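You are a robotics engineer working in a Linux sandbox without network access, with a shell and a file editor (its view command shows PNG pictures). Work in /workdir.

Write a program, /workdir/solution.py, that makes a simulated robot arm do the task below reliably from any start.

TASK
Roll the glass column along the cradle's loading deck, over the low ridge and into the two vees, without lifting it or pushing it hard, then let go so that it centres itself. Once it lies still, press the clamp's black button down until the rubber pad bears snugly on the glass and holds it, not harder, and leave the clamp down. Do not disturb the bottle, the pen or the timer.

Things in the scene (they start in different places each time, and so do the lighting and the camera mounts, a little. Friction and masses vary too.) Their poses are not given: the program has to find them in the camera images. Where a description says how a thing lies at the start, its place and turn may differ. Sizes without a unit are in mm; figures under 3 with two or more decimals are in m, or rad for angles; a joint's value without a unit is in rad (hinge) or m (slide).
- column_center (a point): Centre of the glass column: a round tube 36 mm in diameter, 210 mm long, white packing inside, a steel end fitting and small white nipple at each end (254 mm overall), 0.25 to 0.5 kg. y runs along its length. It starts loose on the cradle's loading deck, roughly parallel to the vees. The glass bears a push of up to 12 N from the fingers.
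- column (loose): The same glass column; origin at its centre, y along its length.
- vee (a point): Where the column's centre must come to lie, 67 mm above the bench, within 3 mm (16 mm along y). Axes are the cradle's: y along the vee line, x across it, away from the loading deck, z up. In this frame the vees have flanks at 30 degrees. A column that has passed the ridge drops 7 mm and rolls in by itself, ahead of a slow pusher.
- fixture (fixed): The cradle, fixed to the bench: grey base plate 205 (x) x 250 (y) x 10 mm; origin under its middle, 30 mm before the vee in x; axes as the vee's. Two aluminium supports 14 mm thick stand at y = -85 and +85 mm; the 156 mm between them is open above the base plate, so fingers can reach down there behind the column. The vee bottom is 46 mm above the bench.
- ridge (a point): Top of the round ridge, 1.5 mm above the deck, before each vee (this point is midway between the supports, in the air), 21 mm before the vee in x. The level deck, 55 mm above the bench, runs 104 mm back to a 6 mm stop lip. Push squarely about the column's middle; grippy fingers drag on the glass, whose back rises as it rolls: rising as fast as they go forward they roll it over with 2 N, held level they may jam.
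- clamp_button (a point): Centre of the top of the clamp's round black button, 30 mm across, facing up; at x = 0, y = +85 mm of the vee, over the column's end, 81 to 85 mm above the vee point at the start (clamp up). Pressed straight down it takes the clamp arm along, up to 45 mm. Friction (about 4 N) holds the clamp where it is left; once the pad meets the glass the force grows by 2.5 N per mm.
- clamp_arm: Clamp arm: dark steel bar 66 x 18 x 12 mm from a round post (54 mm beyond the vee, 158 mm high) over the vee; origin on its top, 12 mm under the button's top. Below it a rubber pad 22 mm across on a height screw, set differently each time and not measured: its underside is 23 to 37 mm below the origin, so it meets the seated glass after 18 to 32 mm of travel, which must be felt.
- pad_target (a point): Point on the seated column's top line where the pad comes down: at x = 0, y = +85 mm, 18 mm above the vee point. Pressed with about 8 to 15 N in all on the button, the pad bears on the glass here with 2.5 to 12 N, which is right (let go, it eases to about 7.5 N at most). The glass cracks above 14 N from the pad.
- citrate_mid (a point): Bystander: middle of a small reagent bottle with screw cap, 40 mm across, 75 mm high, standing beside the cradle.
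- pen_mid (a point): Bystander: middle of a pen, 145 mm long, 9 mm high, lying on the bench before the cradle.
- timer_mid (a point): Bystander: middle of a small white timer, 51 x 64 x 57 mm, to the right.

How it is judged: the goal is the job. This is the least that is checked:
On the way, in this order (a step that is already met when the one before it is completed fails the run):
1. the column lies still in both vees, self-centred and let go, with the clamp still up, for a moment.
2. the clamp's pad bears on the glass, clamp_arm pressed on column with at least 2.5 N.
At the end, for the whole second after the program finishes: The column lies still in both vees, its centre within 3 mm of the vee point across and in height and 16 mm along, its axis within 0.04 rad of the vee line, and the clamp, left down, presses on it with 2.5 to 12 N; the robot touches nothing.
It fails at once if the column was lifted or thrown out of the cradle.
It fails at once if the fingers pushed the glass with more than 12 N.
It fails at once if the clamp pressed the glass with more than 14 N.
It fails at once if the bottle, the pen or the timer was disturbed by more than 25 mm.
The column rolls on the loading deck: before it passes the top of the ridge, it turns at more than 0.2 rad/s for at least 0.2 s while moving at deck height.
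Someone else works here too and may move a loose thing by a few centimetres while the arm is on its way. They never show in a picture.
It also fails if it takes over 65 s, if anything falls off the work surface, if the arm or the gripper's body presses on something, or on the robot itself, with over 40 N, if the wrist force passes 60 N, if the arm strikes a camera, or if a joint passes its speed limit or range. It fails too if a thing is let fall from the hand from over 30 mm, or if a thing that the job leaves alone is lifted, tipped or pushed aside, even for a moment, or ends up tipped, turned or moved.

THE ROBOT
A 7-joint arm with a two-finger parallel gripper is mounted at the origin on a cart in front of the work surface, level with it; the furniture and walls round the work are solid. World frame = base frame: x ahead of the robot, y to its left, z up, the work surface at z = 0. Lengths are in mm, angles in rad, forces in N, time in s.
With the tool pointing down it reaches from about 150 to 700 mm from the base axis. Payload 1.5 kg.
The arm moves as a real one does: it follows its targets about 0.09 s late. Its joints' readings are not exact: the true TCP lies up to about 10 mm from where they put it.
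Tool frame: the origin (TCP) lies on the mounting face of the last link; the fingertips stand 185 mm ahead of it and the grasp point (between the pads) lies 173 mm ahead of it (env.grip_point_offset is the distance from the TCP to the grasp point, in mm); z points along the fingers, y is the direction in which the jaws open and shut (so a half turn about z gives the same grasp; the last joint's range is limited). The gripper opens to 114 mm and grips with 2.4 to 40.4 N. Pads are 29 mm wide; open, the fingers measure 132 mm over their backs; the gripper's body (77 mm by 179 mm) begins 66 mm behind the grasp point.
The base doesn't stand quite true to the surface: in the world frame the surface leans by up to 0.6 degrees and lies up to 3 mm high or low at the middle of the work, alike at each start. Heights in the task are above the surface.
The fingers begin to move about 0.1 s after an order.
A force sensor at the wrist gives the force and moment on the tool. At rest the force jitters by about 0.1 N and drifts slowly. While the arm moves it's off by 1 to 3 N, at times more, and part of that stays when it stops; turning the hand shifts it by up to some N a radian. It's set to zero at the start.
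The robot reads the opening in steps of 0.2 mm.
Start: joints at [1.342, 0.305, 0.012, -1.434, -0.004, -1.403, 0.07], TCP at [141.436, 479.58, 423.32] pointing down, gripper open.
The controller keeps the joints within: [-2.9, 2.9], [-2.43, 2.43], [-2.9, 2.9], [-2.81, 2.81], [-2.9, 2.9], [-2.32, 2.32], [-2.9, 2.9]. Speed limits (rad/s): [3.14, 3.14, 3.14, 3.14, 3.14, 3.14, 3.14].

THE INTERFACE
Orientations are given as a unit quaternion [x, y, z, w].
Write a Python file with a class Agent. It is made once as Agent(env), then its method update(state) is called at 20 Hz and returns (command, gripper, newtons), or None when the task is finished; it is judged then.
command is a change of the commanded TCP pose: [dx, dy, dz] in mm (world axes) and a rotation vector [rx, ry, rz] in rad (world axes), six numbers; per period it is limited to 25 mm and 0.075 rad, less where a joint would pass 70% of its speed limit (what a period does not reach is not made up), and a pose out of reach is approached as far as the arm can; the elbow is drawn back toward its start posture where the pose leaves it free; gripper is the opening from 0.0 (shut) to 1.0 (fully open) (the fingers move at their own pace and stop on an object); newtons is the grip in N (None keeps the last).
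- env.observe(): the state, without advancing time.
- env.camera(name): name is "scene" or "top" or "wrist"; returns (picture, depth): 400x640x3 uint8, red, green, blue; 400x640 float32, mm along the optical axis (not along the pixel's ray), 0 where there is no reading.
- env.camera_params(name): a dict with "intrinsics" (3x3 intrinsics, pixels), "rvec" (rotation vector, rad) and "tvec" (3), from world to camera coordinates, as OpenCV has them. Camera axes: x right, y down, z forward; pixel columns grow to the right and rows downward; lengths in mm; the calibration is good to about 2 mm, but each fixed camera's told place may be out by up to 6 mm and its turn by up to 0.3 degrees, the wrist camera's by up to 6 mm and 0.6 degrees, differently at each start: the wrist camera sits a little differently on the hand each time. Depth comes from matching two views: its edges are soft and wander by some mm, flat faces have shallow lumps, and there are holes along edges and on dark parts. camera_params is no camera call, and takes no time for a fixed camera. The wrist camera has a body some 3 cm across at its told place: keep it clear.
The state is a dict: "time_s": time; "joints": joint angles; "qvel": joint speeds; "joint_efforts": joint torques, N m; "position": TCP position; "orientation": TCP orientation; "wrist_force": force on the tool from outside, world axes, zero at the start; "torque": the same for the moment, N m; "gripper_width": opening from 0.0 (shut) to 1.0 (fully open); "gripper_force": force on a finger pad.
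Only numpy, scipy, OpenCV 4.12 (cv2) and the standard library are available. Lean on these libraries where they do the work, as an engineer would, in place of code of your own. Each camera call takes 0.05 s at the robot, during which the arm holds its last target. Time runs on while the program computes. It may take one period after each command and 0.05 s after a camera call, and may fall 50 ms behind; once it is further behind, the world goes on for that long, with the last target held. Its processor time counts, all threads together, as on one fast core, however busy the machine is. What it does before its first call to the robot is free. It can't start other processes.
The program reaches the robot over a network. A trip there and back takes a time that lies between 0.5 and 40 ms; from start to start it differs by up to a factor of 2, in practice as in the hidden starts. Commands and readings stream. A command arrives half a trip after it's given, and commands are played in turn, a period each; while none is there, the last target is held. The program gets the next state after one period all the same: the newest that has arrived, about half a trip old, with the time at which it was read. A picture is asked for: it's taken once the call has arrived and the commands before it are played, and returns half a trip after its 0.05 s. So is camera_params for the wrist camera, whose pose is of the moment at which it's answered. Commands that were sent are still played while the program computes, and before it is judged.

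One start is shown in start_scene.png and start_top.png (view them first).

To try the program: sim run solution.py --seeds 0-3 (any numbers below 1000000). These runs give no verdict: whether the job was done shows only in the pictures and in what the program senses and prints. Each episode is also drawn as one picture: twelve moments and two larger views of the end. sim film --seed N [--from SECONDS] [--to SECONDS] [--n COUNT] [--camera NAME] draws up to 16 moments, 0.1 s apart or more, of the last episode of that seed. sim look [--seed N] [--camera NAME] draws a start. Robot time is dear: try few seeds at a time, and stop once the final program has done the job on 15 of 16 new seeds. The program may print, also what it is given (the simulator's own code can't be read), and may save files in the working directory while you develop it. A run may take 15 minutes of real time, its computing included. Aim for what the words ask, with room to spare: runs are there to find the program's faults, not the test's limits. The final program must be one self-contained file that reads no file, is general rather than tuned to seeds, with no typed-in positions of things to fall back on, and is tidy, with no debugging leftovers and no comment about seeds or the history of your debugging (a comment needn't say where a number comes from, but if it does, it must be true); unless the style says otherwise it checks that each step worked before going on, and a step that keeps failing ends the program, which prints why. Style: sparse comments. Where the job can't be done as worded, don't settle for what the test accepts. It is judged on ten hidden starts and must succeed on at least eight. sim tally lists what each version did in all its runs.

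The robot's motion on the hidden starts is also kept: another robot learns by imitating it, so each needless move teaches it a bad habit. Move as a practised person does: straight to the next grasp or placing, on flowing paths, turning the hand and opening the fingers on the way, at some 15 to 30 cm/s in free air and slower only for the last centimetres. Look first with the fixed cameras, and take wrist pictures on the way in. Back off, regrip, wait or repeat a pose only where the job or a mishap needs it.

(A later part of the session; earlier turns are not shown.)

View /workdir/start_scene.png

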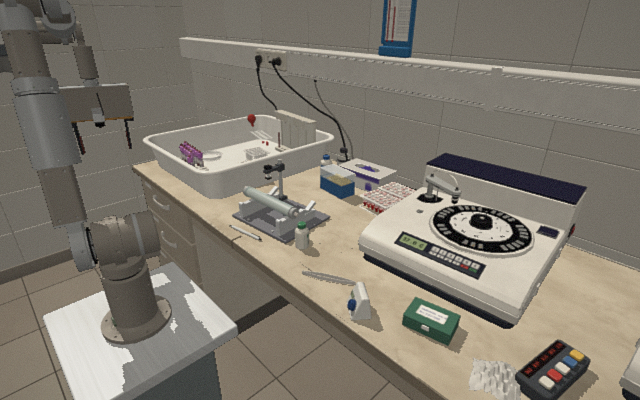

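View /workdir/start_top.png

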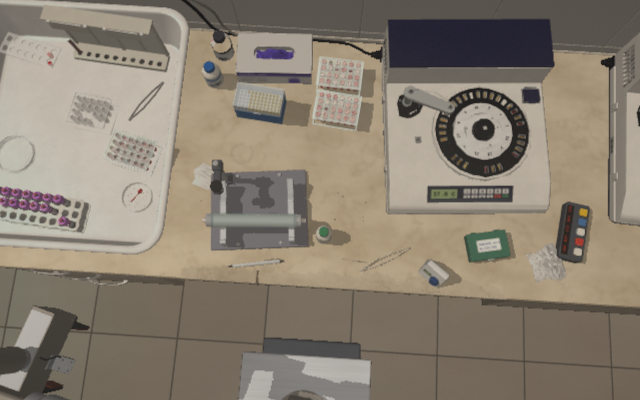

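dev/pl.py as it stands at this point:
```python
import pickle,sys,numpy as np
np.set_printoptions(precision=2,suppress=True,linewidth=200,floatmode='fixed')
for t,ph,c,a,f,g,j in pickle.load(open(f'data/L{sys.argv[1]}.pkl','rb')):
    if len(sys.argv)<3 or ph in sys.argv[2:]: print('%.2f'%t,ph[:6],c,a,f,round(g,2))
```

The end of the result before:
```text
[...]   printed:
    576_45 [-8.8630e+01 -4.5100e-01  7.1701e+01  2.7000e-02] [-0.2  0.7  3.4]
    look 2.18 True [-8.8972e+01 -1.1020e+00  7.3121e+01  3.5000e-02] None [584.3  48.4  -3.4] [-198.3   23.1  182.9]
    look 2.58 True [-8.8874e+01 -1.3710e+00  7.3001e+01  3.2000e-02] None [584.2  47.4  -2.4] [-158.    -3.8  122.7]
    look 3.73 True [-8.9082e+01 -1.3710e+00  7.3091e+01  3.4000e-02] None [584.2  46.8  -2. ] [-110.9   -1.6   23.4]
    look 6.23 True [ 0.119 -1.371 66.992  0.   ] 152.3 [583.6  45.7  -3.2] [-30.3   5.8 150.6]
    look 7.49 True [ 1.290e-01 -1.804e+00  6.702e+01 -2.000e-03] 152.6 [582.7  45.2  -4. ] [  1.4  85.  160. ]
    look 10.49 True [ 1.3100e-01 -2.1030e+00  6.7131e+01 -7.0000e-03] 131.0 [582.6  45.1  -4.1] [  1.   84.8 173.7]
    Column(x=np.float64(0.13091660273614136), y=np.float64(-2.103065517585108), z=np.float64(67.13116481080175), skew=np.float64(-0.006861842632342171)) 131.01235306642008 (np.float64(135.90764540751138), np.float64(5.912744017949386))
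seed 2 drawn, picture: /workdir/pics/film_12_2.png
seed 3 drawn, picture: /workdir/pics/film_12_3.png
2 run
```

```bash
cd /workdir; python dev/pl.py 576_45 | sed -n '40,300p'; python dev/pl.py 609_34 roll press
```

View /workdir/pics/film_12_3.png

```text
2.13 reach_ [-179.35   11.82  171.07] [-198.37   37.60  182.54] [-0.28 -0.76  1.05] 0.6
2.18 reach_ [-176.87    0.22  168.36] [-198.28   23.11  182.93] [-0.24 -0.44 -0.26] 0.6
2.28 reach_ [-170.82   -2.39  157.03] [-190.60    2.69  175.23] [-1.57 -3.43  1.94] 0.6
2.33 reach_ [-166.19   -2.09  145.31] [-184.81    0.61  170.82] [-0.29  0.51  0.60] 0.6
2.38 reach_ [-161.95   -1.85  134.48] [-176.48   -2.34  164.31] [0.48 0.85 2.01] 0.6
2.43 reach_ [-158.07   -1.68  124.47] [-170.42   -5.81  154.59] [ 0.81 -1.47  1.69] 0.6
2.48 reach_ [-154.52   -1.54  115.24] [-166.74   -7.87  143.47] [-0.65 -1.87 -0.37] 0.6
2.53 reach_ [-151.29   -1.43  106.78] [-162.59   -6.99  132.98] [-0.29 -1.44  0.54] 0.6
2.58 reach_ [-147.99   -1.06   98.63] [-158.04   -3.80  122.66] [ 0.82 -0.57 -1.73] 0.6
2.68 reach_ [-145.39   -1.13   91.69] [-153.81   -2.58  109.09] [-1.29 -0.54 -0.39] 0.6
2.73 reach_ [-142.99   -1.18   85.27] [-150.37   -2.84  104.44] [ 1.28 -0.09  0.86] 0.6
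2.78 reach_ [-140.76   -1.22   79.30] [-147.94   -2.74   98.16] [-0.05 -0.94 -0.05] 0.6
2.83 reach_ [-138.68   -1.26   73.69] [-145.73   -2.65   91.56] [ 0.15 -0.05  0.17] 0.6
2.88 reach_ [-136.72   -1.28   68.40] [-143.38   -2.62   85.36] [-0.20 -0.57 -0.52] 0.6
2.93 reach_ [-134.86   -1.30   63.39] [-141.19   -2.64   79.53] [-0.11 -0.31 -0.48] 0.6
2.98 reach_ [-133.10   -1.32   58.61] [-139.14   -2.71   74.05] [ 0.03 -0.36 -0.40] 0.6
3.03 reach_ [-131.43   -1.33   54.05] [-137.11   -2.72   68.90] [-0.45 -0.65 -0.43] 0.6
3.08 reach_ [-129.78   -1.34   49.70] [-134.81   -2.69   63.93] [-1.16 -0.32 -0.65] 0.6
3.13 reach_ [-128.06   -1.35   45.61] [-132.58   -2.49   59.09] [-0.36 -0.07 -0.19] 0.6
3.18 reach_ [-126.29   -1.35   41.79] [-130.67   -2.45   54.29] [-0.17 -0.15 -0.42] 0.6
3.23 reach_ [-124.46   -1.36   38.28] [-128.82   -2.40   49.69] [-0.08 -0.85 -0.29] 0.6
3.28 reach_ [-122.58   -1.36   35.10] [-126.94   -2.37   45.43] [ 0.54 -0.44 -0.30] 0.6
3.33 reach_ [-120.65   -1.36   32.29] [-125.12   -2.40   41.41] [ 0.47 -0.98 -0.15] 0.6
3.38 reach_ [-118.70   -1.37   29.86] [-123.68   -2.45   37.55] [-0.40 -0.67 -0.20] 0.6
3.43 reach_ [-116.75   -1.37   27.85] [-122.55   -2.62   33.88] [-0.60 -0.15  0.17] 0.6
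3.48 reach_ [-114.84   -1.37   26.24] [-121.63   -2.81   30.55] [-0.16 -0.08 -0.19] 0.6
3.53 reach_ [-113.01   -1.37   25.04] [-120.01   -2.89   27.96] [-0.45 -0.02 -0.46] 0.6
3.58 reach_ [-111.33   -1.37   24.20] [-117.49   -2.84   26.38] [-0.56 -0.10 -0.26] 0.6
3.63 reach_ [-109.81   -1.37   23.67] [-115.08   -2.79   25.19] [ 0.36 -0.54 -0.55] 0.6
3.68 reach_ [-108.49   -1.37   23.36] [-112.86   -2.65   24.35] [ 0.32 -0.33  0.06] 0.6
3.73 roll [-106.81   -0.42   23.23] [-110.89   -1.57   23.37] [ 0.19 -0.39  0.20] 0.6
3.83 roll [-105.11   -0.42   23.63] [-108.20   -1.55   23.07] [-0.00 -0.14 -0.13] 0.6
3.88 roll [-103.40   -0.42   24.08] [-106.94   -1.58   23.23] [-0.21 -0.11 -0.29] 0.6
3.93 roll [-101.67   -0.42   24.56] [-105.66   -1.59   23.48] [-0.64 -0.20  0.37] 0.6
3.98 roll [-99.91  -0.42  25.06] [-103.88   -1.65   23.97] [-0.54 -0.73  0.22] 0.6
4.03 roll [-98.12  -0.42  25.58] [-101.93   -1.62   24.54] [-0.22 -0.73  0.11] 0.6
4.08 roll [-96.30  -0.42  26.13] [-99.99  -1.52  25.14] [-0.40 -0.19  0.05] 0.6
4.13 roll [-94.45  -0.42  26.69] [-97.99  -1.39  25.76] [ 0.29 -0.38 -0.32] 0.6
4.18 roll [-92.56  -0.42  27.27] [-96.14  -1.35  26.30] [ 0.26 -0.05 -0.69] 0.6
4.23 roll [-90.63  -0.42  27.87] [-94.35  -1.33  26.83] [ 0.29 -0.20 -0.20] 0.6
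4.28 roll [-88.67  -0.42  28.48] [-92.55  -1.32  27.36] [ 0.09 -0.14 -0.07] 0.6
4.33 roll [-86.67  -0.42  29.12] [-90.70  -1.34  27.92] [-0.47 -0.82 -0.58] 0.6
4.38 roll [-84.62  -0.42  29.76] [-88.90  -1.37  28.48] [-0.61 -0.54  0.02] 0.6
4.43 roll [-82.54  -0.42  30.43] [-87.05  -1.37  29.01] [-0.62 -0.33  0.27] 0.6
4.48 roll [-80.41  -0.42  31.13] [-85.03  -1.40  29.65] [-0.33  0.04  0.17] 0.6
4.53 roll [-78.25  -0.42  31.86] [-82.88  -1.39  30.33] [-0.58 -0.02 -0.28] 0.6
4.58 roll [-76.05  -0.42  32.65] [-80.65  -1.38  31.09] [-0.05 -0.18  0.21] 0.6
4.63 roll [-73.83  -0.42  33.48] [-78.51  -1.37  31.80] [-0.53  0.05 -0.18] 0.6
4.68 roll [-71.59  -0.42  34.36] [-76.36  -1.35  32.58] [ 0.05 -0.29  0.01] 0.6
4.73 roll [-69.33  -0.42  35.32] [-74.27  -1.39  33.27] [-0.17 -0.11 -0.27] 0.6
4.78 roll [-67.07  -0.42  36.34] [-72.04  -1.39  34.16] [-0.21 -0.71 -0.15] 0.6
4.83 roll [-64.83  -0.42  37.46] [-69.82  -1.37  35.03] [-0.33  0.31 -0.68] 0.6
4.88 roll [-62.61  -0.42  38.68] [-67.49  -1.38  36.08] [-0.24  0.12 -0.21] 0.6
4.93 roll [-60.47  -0.42  40.03] [-65.21  -1.39  37.15] [-0.11 -0.21 -0.59] 0.6
4.98 roll [-58.44  -0.42  41.56] [-62.99  -1.39  38.32] [-0.34 -0.09 -0.53] 0.6
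5.03 roll [-56.64  -0.42  43.30] [-60.80  -1.35  39.58] [ 0.24 -0.24 -0.75] 0.6
5.08 roll [-55.17  -0.42  45.27] [-58.69  -1.39  41.06] [ 0.28 -0.84 -0.14] 0.6
5.13 roll [-53.80  -0.42  47.24] [-56.78  -1.39  42.65] [ 0.47 -0.45 -0.22] 0.6
5.18 roll [-52.44  -0.42  49.17] [-55.10  -1.48  44.15] [-0.02 -0.45 -0.26] 0.6
5.23 roll [-51.09  -0.42  51.10] [-54.47  -1.57  45.11] [-0.39 -0.99 -0.36] 0.6
5.28 roll [-49.75  -0.42  53.01] [-54.06  -1.68  45.93] [-1.22 -0.34 -0.99] 0.6
5.33 roll [-48.41  -0.42  54.92] [-53.56  -1.60  46.85] [-1.74 -0.16 -0.44] 0.6
5.38 roll [-47.07  -0.42  56.84] [-52.10  -1.58  48.65] [-1.25 -0.42 -0.22] 0.6
5.43 roll [-45.71  -0.42  58.78] [-49.74  -1.53  51.24] [-0.85 -0.11  0.38] 0.6
5.48 roll [-44.35  -0.42  60.73] [-47.12  -1.45  54.21] [-0.28 -0.32  0.01] 0.6
5.53 roll [-42.97  -0.42  62.70] [-44.99  -1.35  56.97] [ 0.33  0.03 -0.17] 0.6
5.58 roll [-41.57  -0.42  64.70] [-43.63  -1.27  59.23] [ 0.16 -0.26 -0.21] 0.6
5.63 move_o [-41.21  -0.41  67.86] [-42.41  -1.32  61.41] [ 0.09 -0.43 -0.08] 0.6
5.68 move_o [-40.69  -0.36  72.49] [-41.18  -1.36  63.58] [-0.01 -0.23 -0.05] 0.6
5.73 move_o [-40.02  -0.23  78.60] [-40.73  -1.36  66.16] [-0.29 -0.29  0.12] 0.6
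5.78 move_o [-39.20   0.02  86.18] [-40.72  -1.33  69.72] [-0.22 -0.82 -0.91] 0.58
5.83 move_o [-38.26   0.45  95.04] [-40.25  -1.24  74.79] [-0.20 -0.46 -1.06] 0.54
5.88 move_o [-37.31   1.03 104.17] [-39.46  -1.05  81.45] [-1.09  1.05 -0.63] 0.49
5.93 move_o [-36.37   1.76 113.41] [-38.40  -0.71  89.47] [-0.05  0.70 -0.06] 0.45
5.98 move_o [-35.44   2.64 122.80] [-37.09  -0.21  98.43] [-0.61  0.06 -0.16] 0.39
6.03 move_o [-34.51   3.66 132.37] [-35.87   0.48 107.68] [-0.56 -0.68  0.04] 0.35
6.08 move_o [-33.57   4.87 142.14] [-34.79   1.31 117.31] [ 0.01 -0.80 -1.66] 0.3
6.13 move_o [-32.27   7.05 151.92] [-33.69   2.31 128.22] [ 0.00 -1.44 -0.08] 0.25
6.18 move_o [-30.32  10.91 161.21] [-32.08   3.41 139.13] [ 0.66 -1.46  0.26] 0.2
6.23 move_o [-27.22  17.58 170.12] [-30.31   5.80 150.57] [-1.52 -0.41 -0.00] 0.15
6.34 move_o [-24.06  24.95 175.85] [-24.25   8.42 166.60] [ 1.59 -0.75 -0.61] 0.04
6.39 move_o [-20.59  33.34 179.35] [-27.72  10.74 170.65] [-3.69 -1.05 -1.31] 0.02
6.44 move_o [-17.09  42.00 180.98] [-23.77  16.31 176.18] [ 0.85 -1.34 -0.82] 0.01
6.49 move_o [-13.70  50.50 181.32] [-20.07  24.06 181.25] [-0.35 -0.52  0.69] 0.0
6.54 move_o [-10.49  58.60 180.91] [-16.17  31.93 184.17] [-0.16 -0.48 -0.14] 0.0
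6.59 move_o [ -7.54  66.04 179.74] [-12.73  40.34 185.31] [ 0.40 -0.10  1.38] 0.0
6.64 move_o [ -4.98  72.46 177.71] [ -9.44  48.83 185.23] [0.54 0.73 0.47] 0.0
6.69 move_o [ -2.98  77.51 174.88] [ -6.17  56.74 184.35] [ 0.23  0.98 -0.34] 0.0
6.74 move_o [ -1.61  80.94 171.65] [ -2.68  64.30 182.66] [0.71 0.30 0.16] 0.0
6.79 move_o [ -0.82  82.94 168.59] [  0.34  71.25 180.22] [ 1.71  0.18 -0.44] 0.0
6.84 move_o [ -0.41  83.98 166.07] [  0.37  77.44 176.75] [-0.01  0.23 -0.87] 0.0
6.89 move_o [ -0.20  84.50 164.15] [  0.59  81.56 172.86] [ 0.07  0.20 -1.40] 0.0
6.94 move_o [ -0.10  84.75 162.73] [  1.52  82.60 170.12] [-0.17  0.01 -0.65] 0.0
6.99 move_o [ -0.05  84.88 161.69] [  2.89  83.25 168.37] [ 0.71 -0.41 -0.51] 0.0
7.04 move_o [ -0.02  84.94 160.95] [  3.41  83.82 166.70] [ 0.38 -0.87 -0.22] 0.0
7.09 move_o [ -0.01  84.97 160.40] [  2.90  84.41 164.93] [ 0.54 -0.44 -0.10] 0.0
7.14 move_o [ -0.00  84.99 160.02] [  2.53  85.02 163.44] [ 0.29 -0.13 -0.88] 0.0
7.19 move_o [ -0.00  84.99 159.76] [  2.14  85.28 162.34] [-0.13 -0.26 -0.36] 0.0
7.24 move_o [ -0.00  85.00 159.53] [  1.89  85.16 161.47] [ 0.43 -0.28 -0.44] 0.0
7.29 move_o [  0.00  85.00 159.38] [  1.68  84.99 160.87] [-0.29 -0.56 -0.41] 0.0
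7.34 move_o [  0.00  85.00 159.25] [  1.52  84.81 160.36] [-0.03 -0.45  0.00] 0.0
7.39 move_o [  0.00  85.00 159.13] [  1.40  84.65 159.95] [-0.08 -0.35 -0.23] 0.0
7.44 move_o [  0.00  85.00 159.00] [  1.30  84.51 159.59] [-0.13 -0.23 -0.25] 0.0
7.49 press [  0.19  85.57 158.01] [  1.42  84.98 160.02] [ 0.03 -0.47 -0.20] 0.0
7.59 press [  0.19  85.57 156.26] [  1.34  84.75 159.53] [-0.13 -0.51 -0.07] 0.0
7.64 press [  0.19  85.57 154.51] [  1.53  84.72 158.88] [-0.13 -0.44 -0.01] 0.0
7.69 press [  0.19  85.57 152.76] [  1.52  84.63 157.59] [-0.21 -0.45 -0.20] 0.0
7.74 press [  0.19  85.57 151.01] [  1.47  84.64 156.88] [ 0.04 -0.11  4.45] 0.0
7.79 press [  0.19  85.57 149.26] [  1.50  84.64 155.93] [-0.23 -0.27  4.68] 0.0
7.84 press [  0.19  85.57 147.51] [  1.48  84.62 154.17] [-0.25 -0.48  4.67] 0.0
7.89 press [  0.19  85.57 145.76] [  1.48  84.60 152.15] [-0.11 -0.15  5.00] 0.0
7.94 press [  0.19  85.57 144.01] [  1.46  84.61 150.11] [-0.17  0.11  4.85] 0.0
7.99 press [  0.19  85.57 142.41] [  1.49  84.62 148.04] [-0.23  0.01  4.60] 0.0
8.04 press [  0.19  85.57 141.13] [  1.46  84.65 145.98] [0.07 0.00 4.60] 0.0
8.09 press [  0.19  85.57 140.10] [  1.48  84.60 144.07] [0.31 0.00 4.59] 0.0
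8.14 press [  0.19  85.57 139.28] [  1.48  84.60 142.40] [-0.00 -0.13  4.47] 0.0
8.19 press [  0.19  85.57 138.63] [  1.48  84.64 140.98] [ 0.03 -0.56  4.11] 0.0
8.24 press [  0.19  85.57 138.10] [  1.47  84.58 139.93] [ 0.03 -0.07  4.07] 0.0
8.29 press [  0.19  85.57 137.68] [  1.48  84.58 139.13] [0.05 0.08 4.40] 0.0
8.34 press [  0.19  85.57 137.28] [  1.48  84.61 138.65] [ 0.08 -0.22  5.27] 0.0
8.39 press [  0.19  85.57 136.88] [  1.49  84.61 138.46] [-0.00 -0.29  6.10] 0.0
8.44 press [  0.19  85.57 136.48] [  1.48  84.62 138.22] [0.23 0.17 6.38] 0.0
8.49 press [  0.19  85.57 136.08] [  1.48  84.57 138.02] [0.03 0.03 6.59] 0.0
8.54 press [  0.19  85.57 135.83] [  1.47  84.58 137.82] [ 0.03 -0.05  7.23] 0.0
8.59 press [  0.19  85.57 135.58] [  1.48  84.60 137.63] [0.20 0.15 7.52] 0.0
8.64 press [  0.19  85.57 135.36] [  1.49  84.62 137.47] [-0.14  0.26  8.06] 0.0
8.69 press [  0.19  85.57 135.17] [  1.47  84.61 137.30] [0.14 0.39 8.37] 0.0
8.74 press [  0.19  85.57 134.98] [  1.49  84.61 137.17] [0.19 0.43 8.59] 0.0
8.79 press [  0.19  85.57 134.82] [  1.48  84.59 137.05] [0.23 0.44 9.00] 0.0
8.84 press [  0.19  85.57 134.67] [  1.49  84.60 136.92] [-0.11  0.38  9.13] 0.0
8.89 press [  0.19  85.57 134.53] [  1.45  84.62 136.77] [0.23 0.43 9.35] 0.0
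8.94 press [  0.19  85.57 134.42] [  1.47  84.63 136.71] [0.11 0.41 9.78] 0.0
8.99 press [  0.19  85.57 134.32] [  1.47  84.61 136.56] [ 0.13  0.46 10.02] 0.0
9.04 press [  0.19  85.57 134.24] [  1.45  84.63 136.43] [-0.11  0.51 10.38] 0.0
9.09 press [  0.19  85.57 134.17] [  1.47  84.60 136.36] [-0.23  0.35 10.52] 0.0
9.14 press [  0.19  85.57 134.11] [  1.45  84.59 136.24] [-0.25  0.19 10.57] 0.0
9.19 press [  0.19  85.57 134.07] [  1.49  84.61 136.19] [-0.28  0.20 10.96] 0.0
9.24 press [  0.19  85.57 134.03] [  1.48  84.60 136.13] [-0.45  0.29 11.04] 0.0
9.29 press [  0.19  85.57 134.01] [  1.48  84.61 136.07] [-0.50  0.27 11.34] 0.0
9.34 press [  0.19  85.57 133.99] [  1.49  84.57 136.01] [-0.63  0.29 11.35] 0.0
9.39 press [  0.19  85.57 133.98] [  1.47  84.62 135.91] [-0.56  0.31 11.41] 0.0
9.44 press [  0.19  85.57 134.75] [  1.49  84.60 135.87] [-0.52  0.32 11.64] 0.0
9.49 press [  0.19  85.57 136.91] [  1.46  84.55 135.78] [-0.63  0.26 11.67] 0.0
9.54 press [  0.19  85.57 140.45] [  1.45  84.61 135.79] [-0.59  0.34 11.64] 0.0
9.59 press [  0.19  85.57 145.37] [  1.47  84.61 135.80] [-0.10  0.14 10.43] 0.0
9.64 press [  0.19  85.57 151.38] [  1.49  84.59 135.87] [0.63 0.12 3.04] 0.0
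9.69 press [  0.19  85.57 156.74] [ -1.16  84.35 136.20] [-0.29 -0.74 -0.81] 0.0
9.74 press [  0.19  85.57 161.11] [ -4.88  83.39 139.36] [-1.63 -1.14 -0.52] 0.0
9.79 press [  0.19  85.57 164.55] [ -3.07  83.49 145.26] [-0.65  0.19 -0.26] 0.0
9.84 press [  0.19  85.57 167.16] [  0.10  84.15 151.83] [ 1.25 -0.48  0.08] 0.0
9.89 press [  0.19  85.57 169.10] [  0.28  84.16 157.58] [ 0.15 -0.57  0.27] 0.0
9.94 press [  0.19  85.57 170.51] [  0.16  84.13 161.93] [-0.17 -0.72  0.61] 0.0
9.99 press [  0.19  85.57 171.53] [  0.52  84.29 165.23] [-0.06 -0.43 -0.93] 0.0
10.04 press [  0.19  85.57 172.26] [  0.96  84.42 167.67] [-0.01  0.24 -0.31] 0.0
10.09 press [  0.19  85.57 172.77] [  1.21  84.56 169.44] [ 0.24 -0.11 -0.13] 0.0
10.14 press [  0.19  85.57 173.14] [  1.08  84.57 170.70] [-0.43 -0.16 -0.08] 0.0
10.19 press [  0.19  85.57 173.39] [  1.12  84.59 171.61] [ 0.04 -0.20 -0.19] 0.0
10.24 press [  0.19  85.57 173.57] [  1.09  84.55 172.27] [ 0.34 -0.72 -0.25] 0.0
10.29 press [  0.19  85.57 173.70] [  1.11  84.63 172.74] [ 0.08 -0.74 -0.13] 0.0
10.34 press [  0.19  85.57 173.80] [  1.11  84.59 173.08] [-0.20 -0.47 -0.48] 0.0
10.39 press [  0.19  85.57 173.90] [  1.11  84.63 173.30] [-0.11 -0.20 -0.29] 0.0
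10.44 press [  0.19  85.57 173.99] [  1.12  84.65 173.54] [-0.33 -0.44 -0.58] 0.0
10.49  [  0.09  85.72 174.06] [  1.02  84.76 173.74] [-0.51 -0.43 -0.06] 0.0
3.74 roll [-89.09   4.09  22.80] [-92.70   2.57  22.79] [-0.05 -0.53 -0.15] 0.6
3.84 roll [-87.50   4.09  23.47] [-89.97   2.36  22.45] [-0.65 -0.24  0.34] 0.6
3.89 roll [-85.90   4.09  24.20] [-88.84   2.44  22.72] [-0.41 -0.10  0.02] 0.6
3.94 roll [-84.27   4.09  24.98] [-88.01   2.43  23.09] [-0.87 -0.41  0.38] 0.6
3.99 roll [-82.60   4.09  25.81] [-86.56   2.71  23.74] [-0.95 -0.26  0.04] 0.6
4.04 roll [-80.90   4.09  26.67] [-84.77   3.10  24.63] [-0.23 -0.51 -0.03] 0.6
4.09 roll [-79.15   4.09  27.57] [-82.79   3.45  25.62] [-0.02 -0.53 -0.03] 0.6
4.14 roll [-77.36   4.09  28.50] [-80.75   3.83  26.71] [-0.61 -0.36  0.06] 0.6
4.19 roll [-75.51   4.09  29.48] [-79.03   3.92  27.63] [-0.57 -0.01  0.32] 0.6
4.24 roll [-73.61   4.09  30.50] [-77.32   3.82  28.51] [-0.27 -0.35 -0.14] 0.6
4.29 roll [-71.66   4.09  31.57] [-75.59   3.67  29.37] [-0.11  0.11 -0.30] 0.6
4.34 roll [-69.67   4.09  32.73] [-73.71   3.54  30.36] [ 0.09 -0.11 -0.08] 0.6
4.39 roll [-67.67   4.09  33.96] [-71.83   3.44  31.36] [-0.67 -0.56 -0.10] 0.6
4.44 roll [-65.65   4.09  35.28] [-70.11   3.28  32.36] [-0.88 -0.13  0.15] 0.6
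4.49 roll [-63.65   4.09  36.71] [-68.32   3.18  33.41] [-1.56  0.22  0.58] 0.6
4.54 roll [-61.68   4.09  38.23] [-66.29   3.14  34.68] [-1.21 -0.61  0.30] 0.6
4.59 roll [-59.79   4.09  39.88] [-64.01   3.15  36.10] [-0.55 -0.23  0.05] 0.6
4.64 roll [-58.01   4.09  41.64] [-61.80   3.16  37.56] [-0.02 -0.37  0.51] 0.6
4.69 roll [-56.41   4.09  43.53] [-59.88   3.12  38.89] [-0.05 -0.44  0.60] 0.6
4.74 roll [-55.01   4.09  45.50] [-58.17   2.98  40.15] [ 0.02 -0.33  0.11] 0.6
4.79 roll [-53.65   4.09  47.44] [-56.67   2.82  41.33] [ 0.04  0.20 -0.11] 0.6
4.84 roll [-52.31   4.09  49.36] [-55.62   2.66  42.33] [-0.90  0.73 -0.51] 0.6
4.89 roll [-50.98   4.09  51.25] [-54.98   2.47  43.50] [-0.96 -0.72 -0.60] 0.6
4.94 roll [-49.66   4.09  53.14] [-53.81   2.29  45.33] [-1.49 -0.50 -0.56] 0.6
4.99 roll [-48.33   4.09  55.04] [-52.58   2.25  47.47] [-2.22 -0.70 -1.14] 0.6
5.04 roll [-47.00   4.09  56.94] [-51.38   2.20  49.63] [-3.10 -0.81 -0.34] 0.6
5.09 roll [-45.67   4.09  58.85] [-49.75   2.25  52.02] [-1.77 -0.98 -0.82] 0.6
5.14 roll [-44.32   4.09  60.78] [-47.34   2.54  54.80] [-1.22 -1.25  0.04] 0.6
5.19 roll [-42.95   4.09  62.73] [-44.64   2.99  57.77] [ 0.45 -0.10 -0.54] 0.6
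5.24 roll [-41.57   4.09  64.70] [-43.10   3.09  60.19] [-0.18 -0.10 -0.24] 0.6
7.14 press [  0.13  84.57 157.71] [  1.15  84.54 160.08] [ 0.21 -0.11  0.31] 0.0
7.25 press [  0.13  84.57 155.96] [  1.06  84.35 159.56] [-0.58 -0.40  0.16] 0.0
7.30 press [  0.13  84.57 154.21] [  1.22  84.23 158.84] [-0.01 -0.22  0.65] 0.0
7.35 press [  0.13  84.57 152.46] [  1.20  84.10 157.30] [-0.69 -0.10  0.10] 0.0
7.40 press [  0.13  84.57 150.71] [  1.10  83.95 155.40] [-0.37 -0.30  0.00] 0.0
7.45 press [  0.13  84.57 148.96] [  1.07  83.92 154.30] [-0.32 -0.04  4.20] 0.0
7.50 press [  0.13  84.57 147.21] [  1.08  83.92 153.68] [-0.07 -0.21  5.05] 0.0
7.55 press [  0.13  84.57 145.46] [  1.04  83.95 152.13] [ 0.01 -0.15  5.04] 0.0
7.60 press [  0.13  84.57 143.71] [  1.05  84.00 150.18] [-0.09 -0.09  5.15] 0.0
7.65 press [  0.13  84.57 142.17] [  1.05  83.98 148.16] [-0.32 -0.35  4.80] 0.0
7.70 press [  0.13  84.57 140.93] [  1.04  83.99 146.09] [-0.25  0.39  4.44] 0.0
7.75 press [  0.13  84.57 139.95] [  1.03  84.01 144.12] [-0.35  0.10  4.09] 0.0
7.80 press [  0.13  84.57 139.16] [  1.04  83.98 142.38] [-0.57  0.09  4.72] 0.0
7.85 press [  0.13  84.57 138.53] [  1.01  84.02 141.00] [-0.61 -0.21  4.37] 0.0
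7.90 press [  0.13  84.57 138.02] [  1.03  84.04 139.91] [-0.84 -0.20  4.35] 0.0
7.95 press [  0.13  84.57 137.62] [  1.03  84.00 139.07] [-0.57  0.11  4.53] 0.0
8.00 press [  0.13  84.57 137.22] [  1.01  84.01 138.38] [-0.20  0.23  4.67] 0.0
8.05 press [  0.13  84.57 136.82] [  1.02  84.02 137.92] [-0.36  0.42  4.64] 0.0
8.10 press [  0.13  84.57 136.42] [  1.00  84.05 137.46] [-0.18  0.32  5.05] 0.0
8.15 press [  0.13  84.57 136.02] [  1.00  84.05 137.07] [-0.18  0.42  4.65] 0.0
8.20 press [  0.13  84.57 135.62] [  1.00  84.02 136.65] [-0.34  0.50  4.73] 0.0
8.25 press [  0.13  84.57 135.22] [  0.99  84.03 136.20] [-0.66  0.61  4.53] 0.0
8.30 press [  0.13  84.57 134.82] [  1.04  84.00 135.86] [-0.66  0.73  4.62] 0.0
8.35 press [  0.13  84.57 134.42] [  1.01  84.03 135.42] [-0.49  0.72  4.64] 0.0
8.40 press [  0.13  84.57 134.02] [  1.01  84.06 135.06] [-0.39  0.73  4.45] 0.0
8.45 press [  0.13  84.57 133.62] [  1.01  84.05 134.65] [-0.20  0.50  4.33] 0.0
8.50 press [  0.13  84.57 133.22] [  1.01  84.06 134.24] [-0.31  0.60  4.32] 0.0
8.55 press [  0.13  84.57 132.82] [  1.01  84.04 133.83] [-0.44  0.80  4.29] 0.0
8.60 press [  0.13  84.57 132.42] [  1.01  84.03 133.42] [-0.44  0.65  4.28] 0.0
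8.65 press [  0.13  84.57 132.02] [  1.00  84.07 133.05] [-0.42  0.70  4.40] 0.0
8.70 press [  0.13  84.57 131.62] [  1.01  84.03 132.61] [-0.51  0.71  4.47] 0.0
8.75 press [  0.13  84.57 131.22] [  0.97  84.06 132.19] [-0.60  0.84  4.20] 0.0
8.80 press [  0.13  84.57 130.82] [  0.99  84.08 131.86] [-0.64  0.79  4.47] 0.0
8.85 press [  0.13  84.57 130.42] [  1.00  84.02 131.38] [-0.74  0.94  4.49] 0.0
8.90 press [  0.13  84.57 130.02] [  0.98  84.08 131.13] [-0.65  1.16  5.02] 0.0
8.95 press [  0.13  84.57 129.62] [  0.99  84.09 130.98] [-0.81  1.08  5.45] 0.0
9.00 press [  0.13  84.57 129.22] [  1.00  84.08 130.79] [-0.83  1.12  5.94] 0.0
9.05 press [  0.13  84.57 128.95] [  1.00  84.05 130.62] [-0.62  0.95  6.37] 0.0
9.10 press [  0.13  84.57 128.71] [  0.98  84.09 130.44] [-0.80  1.15  6.73] 0.0
9.15 press [  0.13  84.57 128.47] [  0.98  84.06 130.31] [-0.62  0.96  6.97] 0.0
9.20 press [  0.13  84.57 128.26] [  0.99  84.08 130.17] [-0.89  1.23  7.25] 0.0
9.25 press [  0.13  84.57 128.06] [  1.01  84.03 130.08] [-0.73  1.14  7.54] 0.0
9.30 press [  0.13  84.57 127.88] [  0.99  84.03 129.96] [-0.79  1.05  7.71] 0.0
9.35 press [  0.13  84.57 127.71] [  0.98  84.08 129.86] [-0.71  1.30  8.03] 0.0
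9.40 press [  0.13  84.57 127.56] [  1.01  84.06 129.77] [-0.89  1.24  8.38] 0.0
9.45 press [  0.13  84.57 127.41] [  0.99  84.06 129.69] [-1.00  1.26  8.27] 0.0
9.50 press [  0.13  84.57 127.28] [  0.98  84.08 129.59] [-0.74  1.26  8.58] 0.0
9.55 press [  0.13  84.57 127.16] [  1.00  84.06 129.56] [-0.99  1.25  8.89] 0.0
9.60 press [  0.13  84.57 127.06] [  0.99  84.06 129.45] [-0.86  0.98  9.03] 0.0
9.65 press [  0.13  84.57 126.97] [  0.98  84.09 129.34] [-0.97  1.00  9.30] 0.0
9.70 press [  0.13  84.57 126.89] [  0.98  84.09 129.31] [-1.02  1.12  9.50] 0.0
9.75 press [  0.13  84.57 126.83] [  0.96  84.08 129.23] [-1.05  1.06  9.81] 0.0
9.80 press [  0.13  84.57 126.77] [  0.98  84.06 129.16] [-0.96  1.05  9.80] 0.0
9.85 press [  0.13  84.57 126.71] [  0.99  84.08 129.13] [-1.18  1.01  9.90] 0.0
9.90 press [  0.13  84.57 126.66] [  1.02  84.07 129.05] [-1.25  1.15 10.03] 0.0
9.95 press [  0.13  84.57 126.61] [  1.00  84.05 129.02] [-1.31  1.21  9.92] 0.0
10.00 press [  0.13  84.57 126.58] [  0.97  84.09 129.00] [-1.33  1.10 10.24] 0.0
10.05 press [  0.13  84.57 126.55] [  1.02  84.04 128.93] [-1.20  0.95 10.45] 0.0
10.10 press [  0.13  84.57 126.51] [  1.00  84.07 128.90] [-1.44  1.13 10.14] 0.0
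10.15 press [  0.13  84.57 126.49] [  1.00  84.10 128.88] [-1.28  1.00 10.34] 0.0
10.20 press [  0.13  84.57 126.48] [  1.00  84.10 128.80] [-1.40  0.94 10.63] 0.0
10.25 press [  0.13  84.57 126.45] [  0.98  84.06 128.78] [-1.30  0.87 10.39] 0.0
10.30 press [  0.13  84.57 126.43] [  0.99  84.05 128.76] [-1.26  0.96 10.52] 0.0
10.35 press [  0.13  84.57 126.42] [  1.00  84.05 128.71] [-1.56  0.98 10.61] 0.0
10.40 press [  0.13  84.57 126.41] [  0.99  84.10 128.69] [-1.53  1.02 10.68] 0.0
10.45 press [  0.13  84.57 127.19] [  0.98  84.08 128.64] [-1.47  1.05 10.71] 0.0
10.50 press [  0.13  84.57 129.34] [  0.99  84.09 128.66] [-1.46  1.01 10.86] 0.0
10.55 press [  0.13  84.57 132.88] [  1.01  84.08 128.68] [-1.34  1.21 10.67] 0.0
10.60 press [  0.13  84.57 137.80] [  0.99  84.06 128.65] [-0.99  1.06  9.32] 0.0
10.65 press [  0.13  84.57 143.81] [  0.98  84.11 128.76] [-0.14  1.03  3.52] 0.0
10.70 press [  0.13  84.57 149.17] [ -0.62  82.38 129.25] [ 0.14  0.84 -1.16] 0.0
10.75 press [  0.13  84.57 153.55] [ -3.53  79.95 132.22] [-1.62 -0.81 -0.75] 0.0
10.80 press [  0.13  84.57 156.98] [ -1.79  80.01 137.30] [-0.63 -0.58  0.03] 0.0
10.85 press [  0.13  84.57 159.59] [  1.20  80.71 143.47] [ 1.00 -0.11  0.31] 0.0
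10.90 press [  0.13  84.57 161.53] [  1.44  80.08 149.17] [-0.28 -0.47  1.39] 0.0
10.95 press [  0.13  84.57 162.94] [  1.70  79.52 153.66] [ 0.07 -0.88  0.59] 0.0
11.00 press [  0.13  84.57 163.96] [  1.89  80.20 157.07] [-0.20 -0.22  0.19] 0.0
11.05 press [  0.13  84.57 164.69] [  2.06  81.24 159.59] [-0.22 -0.00  0.72] 0.0
11.10 press [  0.13  84.57 165.20] [  1.80  82.01 161.47] [-0.79 -0.13  0.22] 0.0
11.15 press [  0.13  84.57 165.57] [  1.49  82.55 162.83] [-0.36 -0.10 -0.19] 0.0
11.20 press [  0.13  84.57 165.82] [  1.29  83.08 163.82] [-0.18  0.02  0.47] 0.0
11.25 press [  0.13  84.57 166.00] [  1.05  83.56 164.51] [-0.58 -0.21 -0.12] 0.0
11.30 press [  0.13  84.57 166.13] [  0.84  83.98 165.00] [-0.41 -0.19  0.24] 0.0
11.35 press [  0.13  84.57 166.23] [  0.68  84.39 165.43] [-0.26 -0.43  0.00] 0.0
11.40 press [  0.13  84.57 166.32] [  0.63  84.61 165.68] [-0.08 -0.26  0.10] 0.0
11.45 press [  0.13  84.57 166.42] [  0.71  84.37 165.93] [-0.20 -0.55 -0.04] 0.0
```

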